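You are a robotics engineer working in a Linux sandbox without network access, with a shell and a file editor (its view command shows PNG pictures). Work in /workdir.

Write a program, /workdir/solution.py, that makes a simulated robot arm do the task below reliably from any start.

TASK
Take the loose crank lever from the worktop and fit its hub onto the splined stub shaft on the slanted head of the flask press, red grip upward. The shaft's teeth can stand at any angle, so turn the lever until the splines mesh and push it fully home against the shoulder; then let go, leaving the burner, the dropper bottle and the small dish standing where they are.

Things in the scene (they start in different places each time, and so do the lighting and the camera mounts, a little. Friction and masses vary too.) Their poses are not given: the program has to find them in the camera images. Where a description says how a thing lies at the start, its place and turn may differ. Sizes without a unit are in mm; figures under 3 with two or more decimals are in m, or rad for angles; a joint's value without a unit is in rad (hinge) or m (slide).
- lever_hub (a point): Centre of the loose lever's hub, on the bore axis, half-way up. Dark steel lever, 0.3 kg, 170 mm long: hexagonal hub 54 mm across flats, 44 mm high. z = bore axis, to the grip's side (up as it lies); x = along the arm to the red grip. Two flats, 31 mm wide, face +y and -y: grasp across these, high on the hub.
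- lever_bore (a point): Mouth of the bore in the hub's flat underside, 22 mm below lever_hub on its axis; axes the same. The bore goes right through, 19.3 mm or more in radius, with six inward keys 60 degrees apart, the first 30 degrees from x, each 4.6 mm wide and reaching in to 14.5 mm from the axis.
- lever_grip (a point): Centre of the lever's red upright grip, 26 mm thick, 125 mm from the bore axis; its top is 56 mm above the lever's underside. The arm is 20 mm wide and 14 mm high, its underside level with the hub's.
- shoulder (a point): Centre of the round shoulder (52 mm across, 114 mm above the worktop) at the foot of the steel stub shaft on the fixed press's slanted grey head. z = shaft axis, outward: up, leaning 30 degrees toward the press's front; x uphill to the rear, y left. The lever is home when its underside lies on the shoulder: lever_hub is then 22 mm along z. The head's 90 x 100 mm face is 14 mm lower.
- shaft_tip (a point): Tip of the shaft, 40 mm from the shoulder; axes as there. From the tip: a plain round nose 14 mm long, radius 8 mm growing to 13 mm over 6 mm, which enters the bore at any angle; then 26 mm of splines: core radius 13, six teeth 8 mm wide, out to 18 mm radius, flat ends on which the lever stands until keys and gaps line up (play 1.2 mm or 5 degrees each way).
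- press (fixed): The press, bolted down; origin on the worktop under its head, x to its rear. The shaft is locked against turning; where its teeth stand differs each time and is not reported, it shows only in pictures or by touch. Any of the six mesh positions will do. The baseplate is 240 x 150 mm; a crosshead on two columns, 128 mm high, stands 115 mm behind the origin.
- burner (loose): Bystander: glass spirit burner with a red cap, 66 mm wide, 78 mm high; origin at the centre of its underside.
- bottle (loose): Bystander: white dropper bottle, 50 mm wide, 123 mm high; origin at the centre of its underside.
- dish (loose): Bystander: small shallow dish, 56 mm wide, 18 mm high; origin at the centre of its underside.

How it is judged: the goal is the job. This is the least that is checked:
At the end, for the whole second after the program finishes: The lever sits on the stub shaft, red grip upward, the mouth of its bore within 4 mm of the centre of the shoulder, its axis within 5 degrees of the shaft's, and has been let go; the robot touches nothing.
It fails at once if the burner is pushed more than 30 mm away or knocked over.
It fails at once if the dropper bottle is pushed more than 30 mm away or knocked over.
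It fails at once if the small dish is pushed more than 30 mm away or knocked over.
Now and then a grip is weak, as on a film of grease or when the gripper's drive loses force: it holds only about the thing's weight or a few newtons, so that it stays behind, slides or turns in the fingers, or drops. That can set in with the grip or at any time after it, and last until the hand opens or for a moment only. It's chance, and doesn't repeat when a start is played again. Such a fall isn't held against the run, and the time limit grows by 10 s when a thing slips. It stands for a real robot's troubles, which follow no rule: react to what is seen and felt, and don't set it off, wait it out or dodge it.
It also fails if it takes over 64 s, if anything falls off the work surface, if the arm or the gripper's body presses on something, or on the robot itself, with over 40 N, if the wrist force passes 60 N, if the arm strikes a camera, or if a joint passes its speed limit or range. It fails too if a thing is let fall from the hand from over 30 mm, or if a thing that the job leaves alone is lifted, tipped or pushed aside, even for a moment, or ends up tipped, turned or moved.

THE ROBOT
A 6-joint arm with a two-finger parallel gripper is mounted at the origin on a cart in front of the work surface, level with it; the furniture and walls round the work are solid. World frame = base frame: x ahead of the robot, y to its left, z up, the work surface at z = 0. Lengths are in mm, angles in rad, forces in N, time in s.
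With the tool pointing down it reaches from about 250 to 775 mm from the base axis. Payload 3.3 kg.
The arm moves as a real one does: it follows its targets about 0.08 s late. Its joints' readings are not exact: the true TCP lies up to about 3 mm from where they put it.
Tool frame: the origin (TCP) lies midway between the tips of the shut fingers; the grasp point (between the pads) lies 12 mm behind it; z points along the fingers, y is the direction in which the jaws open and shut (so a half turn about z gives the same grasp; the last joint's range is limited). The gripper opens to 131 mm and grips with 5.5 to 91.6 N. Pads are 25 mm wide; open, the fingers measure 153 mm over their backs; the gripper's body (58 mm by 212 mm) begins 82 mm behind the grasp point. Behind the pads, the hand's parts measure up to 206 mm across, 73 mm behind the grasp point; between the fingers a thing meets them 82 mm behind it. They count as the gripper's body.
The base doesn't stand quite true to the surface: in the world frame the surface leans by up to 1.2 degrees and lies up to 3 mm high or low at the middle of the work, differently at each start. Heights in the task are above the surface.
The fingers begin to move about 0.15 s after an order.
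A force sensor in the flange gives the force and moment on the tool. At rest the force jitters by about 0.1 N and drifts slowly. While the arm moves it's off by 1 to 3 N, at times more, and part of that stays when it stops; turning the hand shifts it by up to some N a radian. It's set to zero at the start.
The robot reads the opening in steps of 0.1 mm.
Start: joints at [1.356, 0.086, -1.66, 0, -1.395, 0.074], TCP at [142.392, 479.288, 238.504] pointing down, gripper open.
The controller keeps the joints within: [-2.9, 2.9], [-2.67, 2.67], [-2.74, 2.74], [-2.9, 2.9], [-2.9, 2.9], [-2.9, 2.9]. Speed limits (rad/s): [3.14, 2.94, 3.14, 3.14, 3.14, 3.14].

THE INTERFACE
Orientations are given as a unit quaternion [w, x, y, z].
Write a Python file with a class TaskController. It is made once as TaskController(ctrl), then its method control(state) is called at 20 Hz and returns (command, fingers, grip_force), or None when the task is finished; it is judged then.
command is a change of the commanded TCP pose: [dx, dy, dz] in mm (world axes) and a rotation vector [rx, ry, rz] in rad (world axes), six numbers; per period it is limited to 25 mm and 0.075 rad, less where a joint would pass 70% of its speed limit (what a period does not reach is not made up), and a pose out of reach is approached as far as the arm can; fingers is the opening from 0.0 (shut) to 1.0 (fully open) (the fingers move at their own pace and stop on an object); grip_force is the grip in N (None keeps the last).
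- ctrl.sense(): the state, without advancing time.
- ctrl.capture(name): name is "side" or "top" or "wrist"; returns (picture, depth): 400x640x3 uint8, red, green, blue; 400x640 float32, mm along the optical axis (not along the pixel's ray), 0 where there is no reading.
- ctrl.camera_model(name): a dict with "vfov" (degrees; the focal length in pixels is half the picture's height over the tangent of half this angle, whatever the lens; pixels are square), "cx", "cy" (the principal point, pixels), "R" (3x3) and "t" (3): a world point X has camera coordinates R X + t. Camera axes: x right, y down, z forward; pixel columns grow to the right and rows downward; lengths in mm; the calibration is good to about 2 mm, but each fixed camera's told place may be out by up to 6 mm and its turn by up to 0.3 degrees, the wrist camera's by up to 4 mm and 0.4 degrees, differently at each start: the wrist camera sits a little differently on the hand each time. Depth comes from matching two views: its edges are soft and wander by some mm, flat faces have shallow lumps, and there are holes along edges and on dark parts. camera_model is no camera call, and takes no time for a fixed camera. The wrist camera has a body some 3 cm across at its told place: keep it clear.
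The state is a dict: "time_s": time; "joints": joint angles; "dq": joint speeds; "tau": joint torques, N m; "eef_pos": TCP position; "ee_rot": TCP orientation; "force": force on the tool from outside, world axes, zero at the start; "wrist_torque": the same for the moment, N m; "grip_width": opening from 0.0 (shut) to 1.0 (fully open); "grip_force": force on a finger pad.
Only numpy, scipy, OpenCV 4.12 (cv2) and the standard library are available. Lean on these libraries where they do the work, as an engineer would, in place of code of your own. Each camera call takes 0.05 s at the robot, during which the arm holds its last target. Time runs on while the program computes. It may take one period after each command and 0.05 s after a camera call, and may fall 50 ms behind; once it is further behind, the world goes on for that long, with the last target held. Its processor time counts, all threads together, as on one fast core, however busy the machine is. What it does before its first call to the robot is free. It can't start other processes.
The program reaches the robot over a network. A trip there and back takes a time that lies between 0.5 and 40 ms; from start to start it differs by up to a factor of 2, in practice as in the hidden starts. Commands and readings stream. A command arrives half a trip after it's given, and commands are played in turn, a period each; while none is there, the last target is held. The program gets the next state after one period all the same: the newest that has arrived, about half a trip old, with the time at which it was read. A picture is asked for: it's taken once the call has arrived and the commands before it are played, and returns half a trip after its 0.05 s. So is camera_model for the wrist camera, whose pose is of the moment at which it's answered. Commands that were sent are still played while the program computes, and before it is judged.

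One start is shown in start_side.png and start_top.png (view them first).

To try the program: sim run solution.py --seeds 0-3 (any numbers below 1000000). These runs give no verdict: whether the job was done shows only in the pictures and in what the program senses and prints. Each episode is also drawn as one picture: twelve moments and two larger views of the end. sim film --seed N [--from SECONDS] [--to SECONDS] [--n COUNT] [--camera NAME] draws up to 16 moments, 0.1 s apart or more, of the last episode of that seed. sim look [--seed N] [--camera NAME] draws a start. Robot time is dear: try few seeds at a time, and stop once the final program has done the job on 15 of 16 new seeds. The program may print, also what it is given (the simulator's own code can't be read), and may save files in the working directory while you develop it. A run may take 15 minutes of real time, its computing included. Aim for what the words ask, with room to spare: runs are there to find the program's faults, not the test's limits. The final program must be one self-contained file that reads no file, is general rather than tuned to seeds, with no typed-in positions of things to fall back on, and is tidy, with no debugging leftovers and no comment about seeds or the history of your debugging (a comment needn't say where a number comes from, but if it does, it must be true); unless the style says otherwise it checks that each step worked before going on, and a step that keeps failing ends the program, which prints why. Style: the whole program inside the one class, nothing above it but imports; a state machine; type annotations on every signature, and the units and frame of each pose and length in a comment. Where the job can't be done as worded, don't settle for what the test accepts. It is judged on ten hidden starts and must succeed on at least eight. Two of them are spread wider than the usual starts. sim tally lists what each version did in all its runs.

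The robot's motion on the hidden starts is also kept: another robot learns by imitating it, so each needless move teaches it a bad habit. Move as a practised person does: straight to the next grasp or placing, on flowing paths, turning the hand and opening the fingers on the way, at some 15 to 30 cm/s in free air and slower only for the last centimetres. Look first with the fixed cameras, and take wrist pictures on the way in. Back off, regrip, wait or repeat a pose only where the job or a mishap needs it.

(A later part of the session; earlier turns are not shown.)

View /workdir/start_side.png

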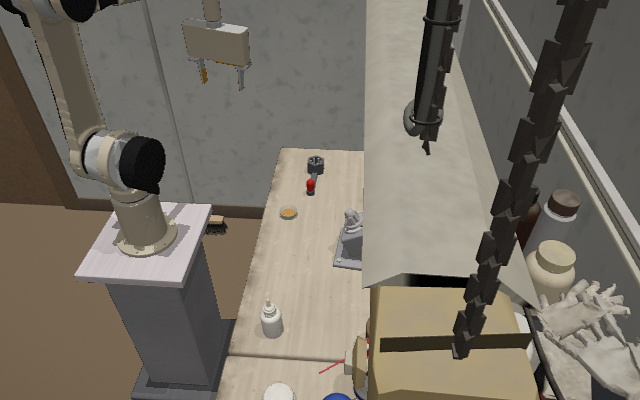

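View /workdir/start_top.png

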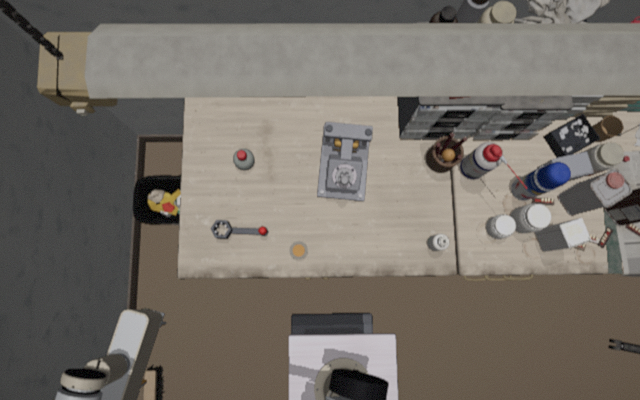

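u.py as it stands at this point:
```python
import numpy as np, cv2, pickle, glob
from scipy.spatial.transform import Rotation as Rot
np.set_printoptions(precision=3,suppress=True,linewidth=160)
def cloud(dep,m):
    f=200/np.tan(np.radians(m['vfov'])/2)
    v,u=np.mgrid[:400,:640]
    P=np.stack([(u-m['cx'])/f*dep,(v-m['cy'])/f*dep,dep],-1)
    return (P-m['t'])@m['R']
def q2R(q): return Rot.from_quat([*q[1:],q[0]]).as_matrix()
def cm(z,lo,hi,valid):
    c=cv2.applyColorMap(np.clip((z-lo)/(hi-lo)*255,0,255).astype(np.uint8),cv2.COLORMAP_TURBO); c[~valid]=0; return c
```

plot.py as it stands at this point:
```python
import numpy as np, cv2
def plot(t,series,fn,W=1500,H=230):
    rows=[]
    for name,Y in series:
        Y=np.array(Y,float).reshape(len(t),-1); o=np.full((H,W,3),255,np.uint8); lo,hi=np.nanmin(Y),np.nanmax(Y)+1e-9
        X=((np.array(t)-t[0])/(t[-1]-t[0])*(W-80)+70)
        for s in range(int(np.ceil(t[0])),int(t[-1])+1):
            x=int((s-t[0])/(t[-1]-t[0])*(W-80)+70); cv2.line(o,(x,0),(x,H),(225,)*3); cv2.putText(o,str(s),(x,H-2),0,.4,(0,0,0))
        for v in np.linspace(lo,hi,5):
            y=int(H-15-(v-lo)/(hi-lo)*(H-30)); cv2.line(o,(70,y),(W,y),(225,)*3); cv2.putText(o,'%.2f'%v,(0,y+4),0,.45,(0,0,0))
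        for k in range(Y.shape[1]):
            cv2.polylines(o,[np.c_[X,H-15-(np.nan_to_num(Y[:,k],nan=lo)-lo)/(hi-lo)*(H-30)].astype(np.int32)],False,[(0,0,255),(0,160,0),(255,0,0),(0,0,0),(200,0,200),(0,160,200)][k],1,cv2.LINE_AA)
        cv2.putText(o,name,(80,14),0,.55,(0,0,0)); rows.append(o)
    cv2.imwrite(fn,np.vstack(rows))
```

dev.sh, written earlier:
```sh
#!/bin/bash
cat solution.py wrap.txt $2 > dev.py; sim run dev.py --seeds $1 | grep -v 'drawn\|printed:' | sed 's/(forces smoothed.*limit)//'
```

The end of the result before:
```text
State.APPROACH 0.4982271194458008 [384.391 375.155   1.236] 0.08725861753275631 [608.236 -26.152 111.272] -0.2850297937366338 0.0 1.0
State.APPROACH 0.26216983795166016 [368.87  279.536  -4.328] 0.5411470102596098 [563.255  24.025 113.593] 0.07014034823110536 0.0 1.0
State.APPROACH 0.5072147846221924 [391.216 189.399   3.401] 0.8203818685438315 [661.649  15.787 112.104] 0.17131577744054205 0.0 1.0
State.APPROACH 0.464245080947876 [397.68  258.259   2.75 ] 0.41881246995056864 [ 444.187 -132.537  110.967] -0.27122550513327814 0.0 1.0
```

```bash
cd /workdir; ./dev.sh 0-3
```

```text
seed 0: ran (10.68 s, 0.54 s of it while the program computed)
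  peaks : {'wrist_N': 37.23, 'joint_speed': 0.49}
    Lever fitted.
    APPROACH@0.0 GRASP@2.3 CARRY@3.4 ALIGN@5.4 INSERT@6.2 RELEASE@8.3 DONE@9.3
    held [ -1.99   0.06 -12.67] [ 0.65  0.22 -0.15] final [-1.99  3.49  1.31] [ 0.2   0.22 -0.41] shares [0.78, 0.84, 0.88, 0.73] head 0 d/r_17806_607.pkl
seed 1: ran (10.61 s, 0.49 s of it while the program computed)
  peaks : {'wrist_N': 21.46, 'joint_speed': 0.2}
    Lever fitted.
    APPROACH@0.0 GRASP@2.5 CARRY@3.7 ALIGN@5.3 INSERT@6.1 RELEASE@8.2 DONE@9.2
    held [  0.71  -0.12 -12.89] [ 0.46  0.01 -0.36] final [-1.62  1.72  1.05] [0.15 0.45 0.07] shares [0.72, 0.85, 0.86, 0.72] head 0 d/r_17810_660.pkl
seed 2: ran (9.1 s, 0.18 s of it while the program computed)
  peaks : {'wrist_N': 16.35, 'joint_speed': 0.44}
    Lever fitted.
    APPROACH@0.0 GRASP@2.2 CARRY@3.4 ALIGN@5.2 INSERT@5.9 RELEASE@6.8 DONE@7.8
    held [ -2.48   0.05 -13.66] [-0.15  3.29 -0.36] final [-0.74  3.45  1.04] [0.38 0.04 0.39] shares [0.74, 0.82, 0.88, 0.68] head 0 d/r_17813_446.pkl
seed 3: ran (10.52 s, 0.44 s of it while the program computed)
  peaks : {'wrist_N': 56.12, 'joint_speed': 0.24}
    Lever fitted.
    APPROACH@0.0 GRASP@2.4 CARRY@3.5 ALIGN@5.2 INSERT@6.0 RELEASE@8.2 DONE@9.2
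    held [ -0.14  -0.06 -12.33] [ 0.74  0.   -0.2 ] final [-4.    1.51  0.85] [ 0.25  0.15 -0.1 ] shares [0.68, 0.83, 0.9, 0.72] head 0 d/r_17808_562.pkl
4 run
```

```bash
cd /workdir; cat > an.py <<'E'
from u import *; from plot import plot; import sys
inv=np.linalg.inv
def tool(s): T=np.eye(4); T[:3,:3]=q2R(s['ee_rot']); T[:3,3]=s['eef_pos']; return T
def load(k): return pickle.load(open(glob.glob('d/r_*%s*'%k)[-1],'rb'))
if __name__=='__main__':
  for k in sys.argv[1:]:
    o=load(k); print(k)
    for p in o['pics'][2:]: print(p['name'],p['state'],p['a']['time_s'],p['b']['time_s'],p['b']['eef_pos']-p['a']['eef_pos'],p['b']['dq'])
    f0=None
    for l in o['log']:
        if l['state'] in('INSERT','RELEASE'):
            S=inv(l['shaft']); f=S[:3,:3]@l['st']['force']; m=S[:3,:3]@l['st']['wrist_torque']
            if f0 is None: f0=f; m0=m
            print('%.2f'%l['st']['time_s'],l['state'][:3],(S@l['target']@l['held'])[:3,3].round(1),(S@tool(l['st'])@l['held'])[:3,3].round(2),(f-f0).round(1),(m-m0).round(2),round(l['st']['grip_width']*131,1))
E
python3 an.py 17808_562 17813_446 | cut -c1-150; ls -t pics | head -4
```

```text
17808_562
wrist APPROACH 2.3167 2.4 [ 3.392 -2.872 -8.31 ] [-0.073  0.119 -0.046 -0.014  0.128  0.003]
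wrist ALIGN 5.15 5.225 [ 2.134 -3.49   1.23 ] [-0.084 -0.007 -0.001 -0.     0.041 -0.041]
wrist RELEASE 9.125 9.2083 [-1.87   0.622  0.481] [ 0.017 -0.016 -0.013  0.009 -0.027 -0.004]
6.03 INS [ 0.   0.  40.8] [ 0.11 -0.76 48.3 ] [0. 0. 0.] [0. 0. 0.] 53.6
6.08 INS [ 0.   0.  38.5] [-0.29 -0.82 45.38] [ 0.7  0.2 -0. ] [0.02 0.03 0.03] 53.6
6.12 INS [ 0.   0.  36.3] [-0.45 -0.62 43.07] [ 0.3  0.  -0. ] [0.04 0.03 0.03] 53.6
6.17 INS [ 0.  0. 34.] [-0.28 -0.25 40.98] [0.6 0.  0.7] [0.04 0.01 0.02] 53.6
6.22 INS [-0.   0.  31.8] [-0.03  0.19 38.89] [-0.1  0.3  0.7] [ 0.04 -0.01  0.02] 53.6
6.28 INS [ 0.  0. 30.] [ 0.07  0.53 36.68] [0.3 0.7 0.2] [ 0.05 -0.01  0.  ] 53.6
6.33 INS [ 0.   0.  28.8] [ 0.01  0.81 34.38] [0.1 0.7 0.5] [ 0.03 -0.02  0.03] 53.6
6.38 INS [-0.  0. 28.] [-0.29  0.9  32.1 ] [-0.9  1.  -0.3] [0.11 0.18 0.03] 53.6
6.42 INS [-0.   0.  27.4] [-0.59  0.78 30.14] [ 0.5  0.4 -0.3] [0.04 0.01 0.03] 53.6
6.47 INS [ 0.   0.  26.8] [-0.74  0.65 28.71] [0.4 0.2 0.2] [0.03 0.01 0.03] 53.6
6.53 INS [ 0.   0.  26.2] [-0.73  0.59 27.81] [-0.1  0.7  0.3] [0.07 0.02 0.02] 53.6
6.58 INS [-0.   0.  25.6] [-0.55  0.59 27.3 ] [-0.9  1.8  0.9] [0.25 0.31 0.03] 53.6
6.62 INS [-0.  0. 25.] [-0.51  0.57 26.88] [-1.6  2.3  1. ] [0.32 0.44 0.03] 53.6
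6.67 INS [ 0.   0.  24.4] [-0.45  0.61 26.42] [-2.   2.3  1.2] [0.36 0.57 0.02] 53.6
6.72 INS [ 0.   0.  23.8] [-0.43  0.59 25.88] [-2.4  2.7  0.9] [0.43 0.67 0.03] 53.6
6.78 INS [-0.   0.  23.2] [-0.43  0.57 25.27] [-2.8  3.   1.9] [0.51 0.78 0.02] 53.6
6.83 INS [ 0.   0.  22.6] [-0.44  0.57 24.65] [-3.7  2.7  1.1] [0.59 0.87 0.04] 53.6
6.88 INS [ 0.  0. 22.] [-0.44  0.54 24.  ] [-3.9  3.1  1.3] [0.67 0.98 0.03] 53.6
6.92 INS [-0.   0.  19.7] [-0.46  0.53 23.35] [-4.1  3.7  1.3] [0.76 1.04 0.05] 53.6
6.97 INS [-0.   0.  17.5] [-0.45  0.54 22.72] [-4.4  3.8  1.4] [0.78 1.08 0.05] 53.6
7.03 INS [-0.   0.  15.2] [-0.39  0.6  21.82] [-4.9  3.2  1.9] [0.79 1.29 0.05] 53.6
7.08 INS [ 0.  0. 13.] [-0.34  0.7  20.14] [-4.8  3.4  2.1] [0.78 1.33 0.06] 53.6
7.12 INS [-0.   0.  10.7] [-0.37  0.7  17.9 ] [-4.8  3.4  0.4] [0.74 1.2  0.06] 53.6
7.17 INS [0.  0.  8.5] [-0.42  0.62 15.5 ] [-4.8  3.2  1.3] [0.79 1.11 0.06] 53.6
7.22 INS [-0.   0.   6.2] [-0.42  0.59 13.1 ] [-3.9  4.3  0.7] [0.81 1.09 0.08] 53.6
7.28 INS [0.  0.  4.4] [-0.42  0.58 10.78] [-4.6  3.8  1.1] [0.8  1.09 0.07] 53.6
7.33 INS [-0.  0.  3.] [-0.45  0.58  8.5 ] [-4.1  3.5  1.4] [0.82 1.07 0.08] 53.6
7.38 INS [-0.   0.   2.1] [-0.45  0.56  6.32] [-4.1  3.8  1.6] [0.81 1.01 0.08] 53.6
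7.42 INS [0.  0.  1.5] [-0.47  0.54  4.43] [-4.   4.4  0.9] [0.86 0.95 0.07] 53.6
7.47 INS [-0.   0.   0.9] [-0.47  0.52  3.  ] [-3.5  4.4  0.7] [0.88 0.91 0.09] 53.6
7.53 INS [-0.   0.   0.3] [-0.49  0.52  2.02] [-3.5  4.   0.6] [0.86 0.92 0.09] 53.6
7.58 INS [-0.   0.  -0.3] [-0.45  0.54  1.39] [-3.7  4.   1.1] [0.84 0.96 0.08] 53.6
7.62 INS [ 0.   0.  -0.9] [-0.43  0.54  0.88] [-3.9  3.9  1.1] [0.81 1.02 0.08] 53.6
7.67 INS [ 0.   0.  -0.9] [-0.39  0.56  0.6 ] [-12.8   2.6  42.8] [0.41 2.99 0.09] 53.6
7.72 INS [ 0.   0.  -0.9] [-0.22  0.65  0.59] [-17.5   0.5  49.1] [-0.01  3.98  0.14] 53.6
7.78 INS [ 0.   0.  -0.9] [-0.22  0.65  0.56] [-18.9  -0.1  55.5] [-0.08  4.29  0.13] 53.6
7.83 INS [ 0.   0.  -0.9] [-0.22  0.66  0.56] [-19.1   0.1  55.8] [-0.1   4.28  0.17] 53.6
7.88 INS [ 0.   0.  -0.9] [-0.21  0.65  0.57] [-18.9   0.2  55.8] [-0.09  4.28  0.16] 53.6
7.92 INS [ 0.   0.  -0.9] [-0.22  0.66  0.57] [-19.   -0.1  55.7] [-0.1   4.28  0.17] 53.6
7.97 INS [ 0.   0.  -0.9] [-0.23  0.64  0.56] [-19.2   0.3  55.4] [-0.09  4.27  0.16] 53.6
8.03 INS [ 0.   0.  -0.9] [-0.23  0.63  0.56] [-18.9   0.3  55.9] [-0.09  4.28  0.16] 53.6
8.07 INS [ 0.   0.  -0.9] [-0.23  0.65  0.57] [-19.    0.1  55.6] [-0.08  4.29  0.15] 53.6
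8.12 INS [ 0.   0.  -0.9] [-0.23  0.64  0.56] [-18.8   0.   55.5] [-0.1   4.29  0.15] 53.6
8.18 REL [ 0.   0.  -0.9] [-0.23  0.65  0.57] [-19.1   0.1  55.5] [-0.09  4.28  0.15] 53.6
8.22 REL [ 0.   0.  -0.9] [-0.23  0.63  0.56] [-19.1   0.1  55.6] [-0.1   4.28  0.17] 53.6
8.28 REL [ 0.   0.  -0.9] [-0.21  0.65  0.57] [-19.3   0.1  55.7] [-0.09  4.28  0.16] 53.6
8.32 REL [ 0.   0.  -0.9] [-0.23  0.63  0.56] [-19.3   0.   55.5] [-0.09  4.29  0.15] 53.6
8.38 REL [ 0.   0.  -0.9] [0.39 0.85 0.46] [ 4.  -0.4  2.6] [ 0.09 -0.61  0.03] 55.4
8.43 REL [-0.   0.   0.1] [2.32 1.53 0.37] [3.5 1.3 3.8] [ 0.28 -0.54  0.04] 63.2
8.47 REL [0.  0.  3.1] [2.91 1.54 0.27] [2.2 1.3 3.9] [ 0.23 -0.46  0.03] 73.5
8.53 REL [-0.  0.  8.] [2.97 1.49 0.25] [2.1 1.4 3.6] [ 0.23 -0.46  0.04] 82.5
8.57 REL [ 0.  0. 15.] [2.99 1.44 0.45] [2.5 1.8 2.4] [ 0.28 -0.47  0.05] 86.1
8.62 REL [ 0.   0.  23.8] [2.64 0.88 2.44] [2.  1.8 1.9] [ 0.25 -0.41  0.05] 87.3
8.68 REL [-0.   0.  32.3] [2.57 0.13 7.18] [2.4 1.6 2.4] [ 0.22 -0.43  0.04] 87.8
8.72 REL [-0.   0.  39.7] [ 3.06 -0.23 14.38] [2.3 1.7 1.2] [ 0.24 -0.44  0.05] 88.0
8.78 REL [-0.   0.  46.2] [ 3.86 -0.46 23.2 ] [1.4 1.8 3.2] [ 0.23 -0.43  0.04] 88.0
8.82 REL [-0.   0.  51.7] [ 4.95 -0.54 32.38] [1.1 0.9 3.9] [ 0.21 -0.45  0.03] 88.0
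8.88 REL [-0.   0.  56.1] [ 6.06 -0.35 40.82] [2.1 0.5 4.3] [ 0.23 -0.44  0.04] 88.0
8.93 REL [ 0.   0.  59.6] [ 6.84 -0.13 47.96] [3.1 1.1 3.8] [ 0.24 -0.44  0.02] 88.0
8.97 REL [-0.   0.  62.1] [ 7.1   0.   53.74] [4.2 1.5 3.4] [ 0.24 -0.49  0.04] 88.0
9.03 REL [-0.   0.  63.6] [ 6.43  0.01 58.12] [3.  2.  3.5] [ 0.24 -0.46  0.03] 88.0
9.07 REL [ 0.   0.  64.1] [ 5.23 -0.06 61.23] [2.3 2.2 3.7] [ 0.24 -0.44  0.03] 88.0
17813_446
wrist APPROACH 2.15 2.225 [ 2.944 -2.311 -7.934] [-0.077  0.141 -0.046  0.007  0.152  0.001]
wrist ALIGN 5.225 5.3083 [ 0.711 -3.959  0.442] [-0.109 -0.002 -0.002  0.055  0.031 -0.077]
wrist RELEASE 7.7083 7.7917 [-0.784 -0.331  2.137] [-0.015 -0.015  0.019 -0.003 -0.034  0.002]
5.91 INS [-0.  -0.  40.8] [ 0.88  0.57 51.24] [0. 0. 0.] [0. 0. 0.] 53.6
5.96 INS [-0.  -0.  38.5] [ 1.19  0.05 47.35] [-1.5  1.7 -0.3] [0.06 0.04 0.01] 53.6
6.01 INS [-0.  -0.  36.2] [ 1.24 -0.07 44.24] [-1.1  1.9 -0.4] [0.12 0.06 0.01] 53.6
6.06 INS [ 0. -0. 34.] [ 1.28 -0.23 41.74] [-0.7  1.4  0.8] [0.1  0.03 0.  ] 53.6
6.11 INS [-0.  -0.  31.7] [ 1.32 -0.37 39.47] [-0.8  1.9  0.2] [0.1  0.04 0.02] 53.6
6.16 INS [-0. -0. 30.] [ 1.3  -0.48 37.22] [-0.6  2.1  0.3] [0.11 0.04 0.01] 53.6
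6.21 INS [-0.  -0.  28.8] [ 1.22 -0.5  34.95] [-1.3  7.7  8.2] [1.69 0.01 0.09] 53.6
6.26 INS [-0.  -0.  28.8] [ 1.09  0.37 32.83] [-1.1 16.2 19.7] [ 4.07 -0.03  0.2 ] 53.6
6.31 INS [-0.  -0.  28.8] [ 0.7   0.76 30.83] [ 0.4 12.7  1.4] [ 2.69 -0.26  0.12] 53.6
6.36 INS [-0.  -0.  28.8] [ 0.31  1.01 29.45] [ 0.2 13.3 -0.1] [ 2.8  -0.32  0.12] 53.6
6.41 INS [-0.  -0.  28.8] [ 0.05  1.14 28.92] [ 0.6 12.9 -0.8] [ 2.75 -0.34  0.11] 53.6
6.46 INS [-0.  -0.  28.8] [ 0.03  1.18 28.89] [ 0.5 12.5 -1.2] [ 2.6  -0.29  0.12] 53.6
6.51 INS [-0.  -0.  28.8] [ 0.03  1.2  28.88] [ 0.5 12.5 -1.2] [ 2.58 -0.3   0.11] 53.6
6.56 INS [-0.  -0.  28.8] [-0.    1.2  28.87] [ 0.6 12.5 -1.4] [ 2.59 -0.3   0.12] 53.6
6.61 INS [-0.  -0.  28.8] [ 0.02  1.19 28.88] [ 0.5 12.4 -1.6] [ 2.59 -0.29  0.11] 53.6
6.66 INS [-0.  -0.  28.8] [ 0.03  1.2  28.88] [ 0.6 12.3 -1.2] [ 2.58 -0.3   0.12] 53.6
6.71 INS [-0.  -0.  28.8] [ 0.01  1.2  28.87] [ 0.6 12.4 -1.5] [ 2.58 -0.29  0.11] 53.6
6.76 REL [-0.  -0.  28.8] [ 0.04  1.21 28.89] [ 0.5 12.4 -1.5] [ 2.59 -0.29  0.11] 53.6
6.81 REL [-0.  -0.  28.8] [ 0.01  1.2  28.87] [ 0.7 12.1 -1.4] [ 2.59 -0.29  0.11] 53.6
6.86 REL [-0.  -0.  28.8] [ 0.03  1.19 28.89] [ 0.6 12.5 -1.2] [ 2.59 -0.29  0.13] 53.6
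6.91 REL [-0.  -0.  28.8] [ 0.01  1.2  28.88] [ 0.6 12.5 -1.4] [ 2.58 -0.29  0.11] 53.6
6.96 REL [-0.  -0.  28.8] [ 0.21  1.01 28.94] [ 0.7 -2.2  4. ] [-0.31 -0.38 -0.02] 55.4
7.01 REL [-0.  -0.  29.8] [ 0.7   0.94 28.96] [1.5 1.3 3.3] [ 0.06 -0.43  0.01] 63.0
7.06 REL [ 0.  -0.  32.8] [ 0.74  0.88 28.96] [0.9 1.6 3.1] [ 0.09 -0.39  0.  ] 73.4
7.11 REL [-0.  -0.  37.8] [ 0.76  0.72 28.98] [0.9 1.5 3.1] [ 0.09 -0.4   0.01] 82.5
7.16 REL [-0.  -0.  44.7] [ 1.01  0.5  29.58] [2.1 1.3 2.3] [ 0.07 -0.48  0.01] 86.1
7.21 REL [-0.  -0.  53.5] [-0.2   0.73 31.81] [1.4 1.7 1.6] [ 0.06 -0.42 -0.  ] 87.3
7.26 REL [-0. -0. 62.] [-1.91  1.24 36.24] [0.9 1.1 1.8] [ 0.09 -0.38  0.01] 87.8
7.31 REL [ 0.  -0.  69.4] [-3.11  1.83 42.68] [1.2 1.5 1.9] [ 0.1  -0.41  0.01] 88.0
7.36 REL [ 0.  -0.  75.9] [-3.89  2.22 50.67] [0.2 2.3 2.7] [ 0.09 -0.36  0.  ] 88.0
7.41 REL [ 0.  -0.  81.4] [-3.4   2.31 59.36] [0.3 0.7 2.7] [ 0.09 -0.38  0.01] 88.0
7.46 REL [ 0.  -0.  85.9] [-2.2   2.21 67.58] [1.2 1.2 3. ] [ 0.08 -0.4  -0.  ] 88.0
7.51 REL [ 0.  -0.  89.3] [-1.17  2.12 74.66] [1.5 1.6 2.3] [ 0.09 -0.43  0.01] 88.0
7.56 REL [-0.  -0.  91.8] [-0.64  2.07 80.39] [1.7 1.6 3.4] [ 0.07 -0.41  0.01] 88.0
7.61 REL [-0.  -0.  93.3] [-0.54  2.05 84.87] [2.  1.4 3.8] [ 0.09 -0.41  0.02] 88.0
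7.66 REL [ 0.  -0.  93.8] [-0.62  1.91 88.35] [1.4 1.6 2.6] [ 0.1 -0.4  0. ] 88.0
film_10_3.png
film_10_2.png
film_10_1.png
film_10_0.png
```

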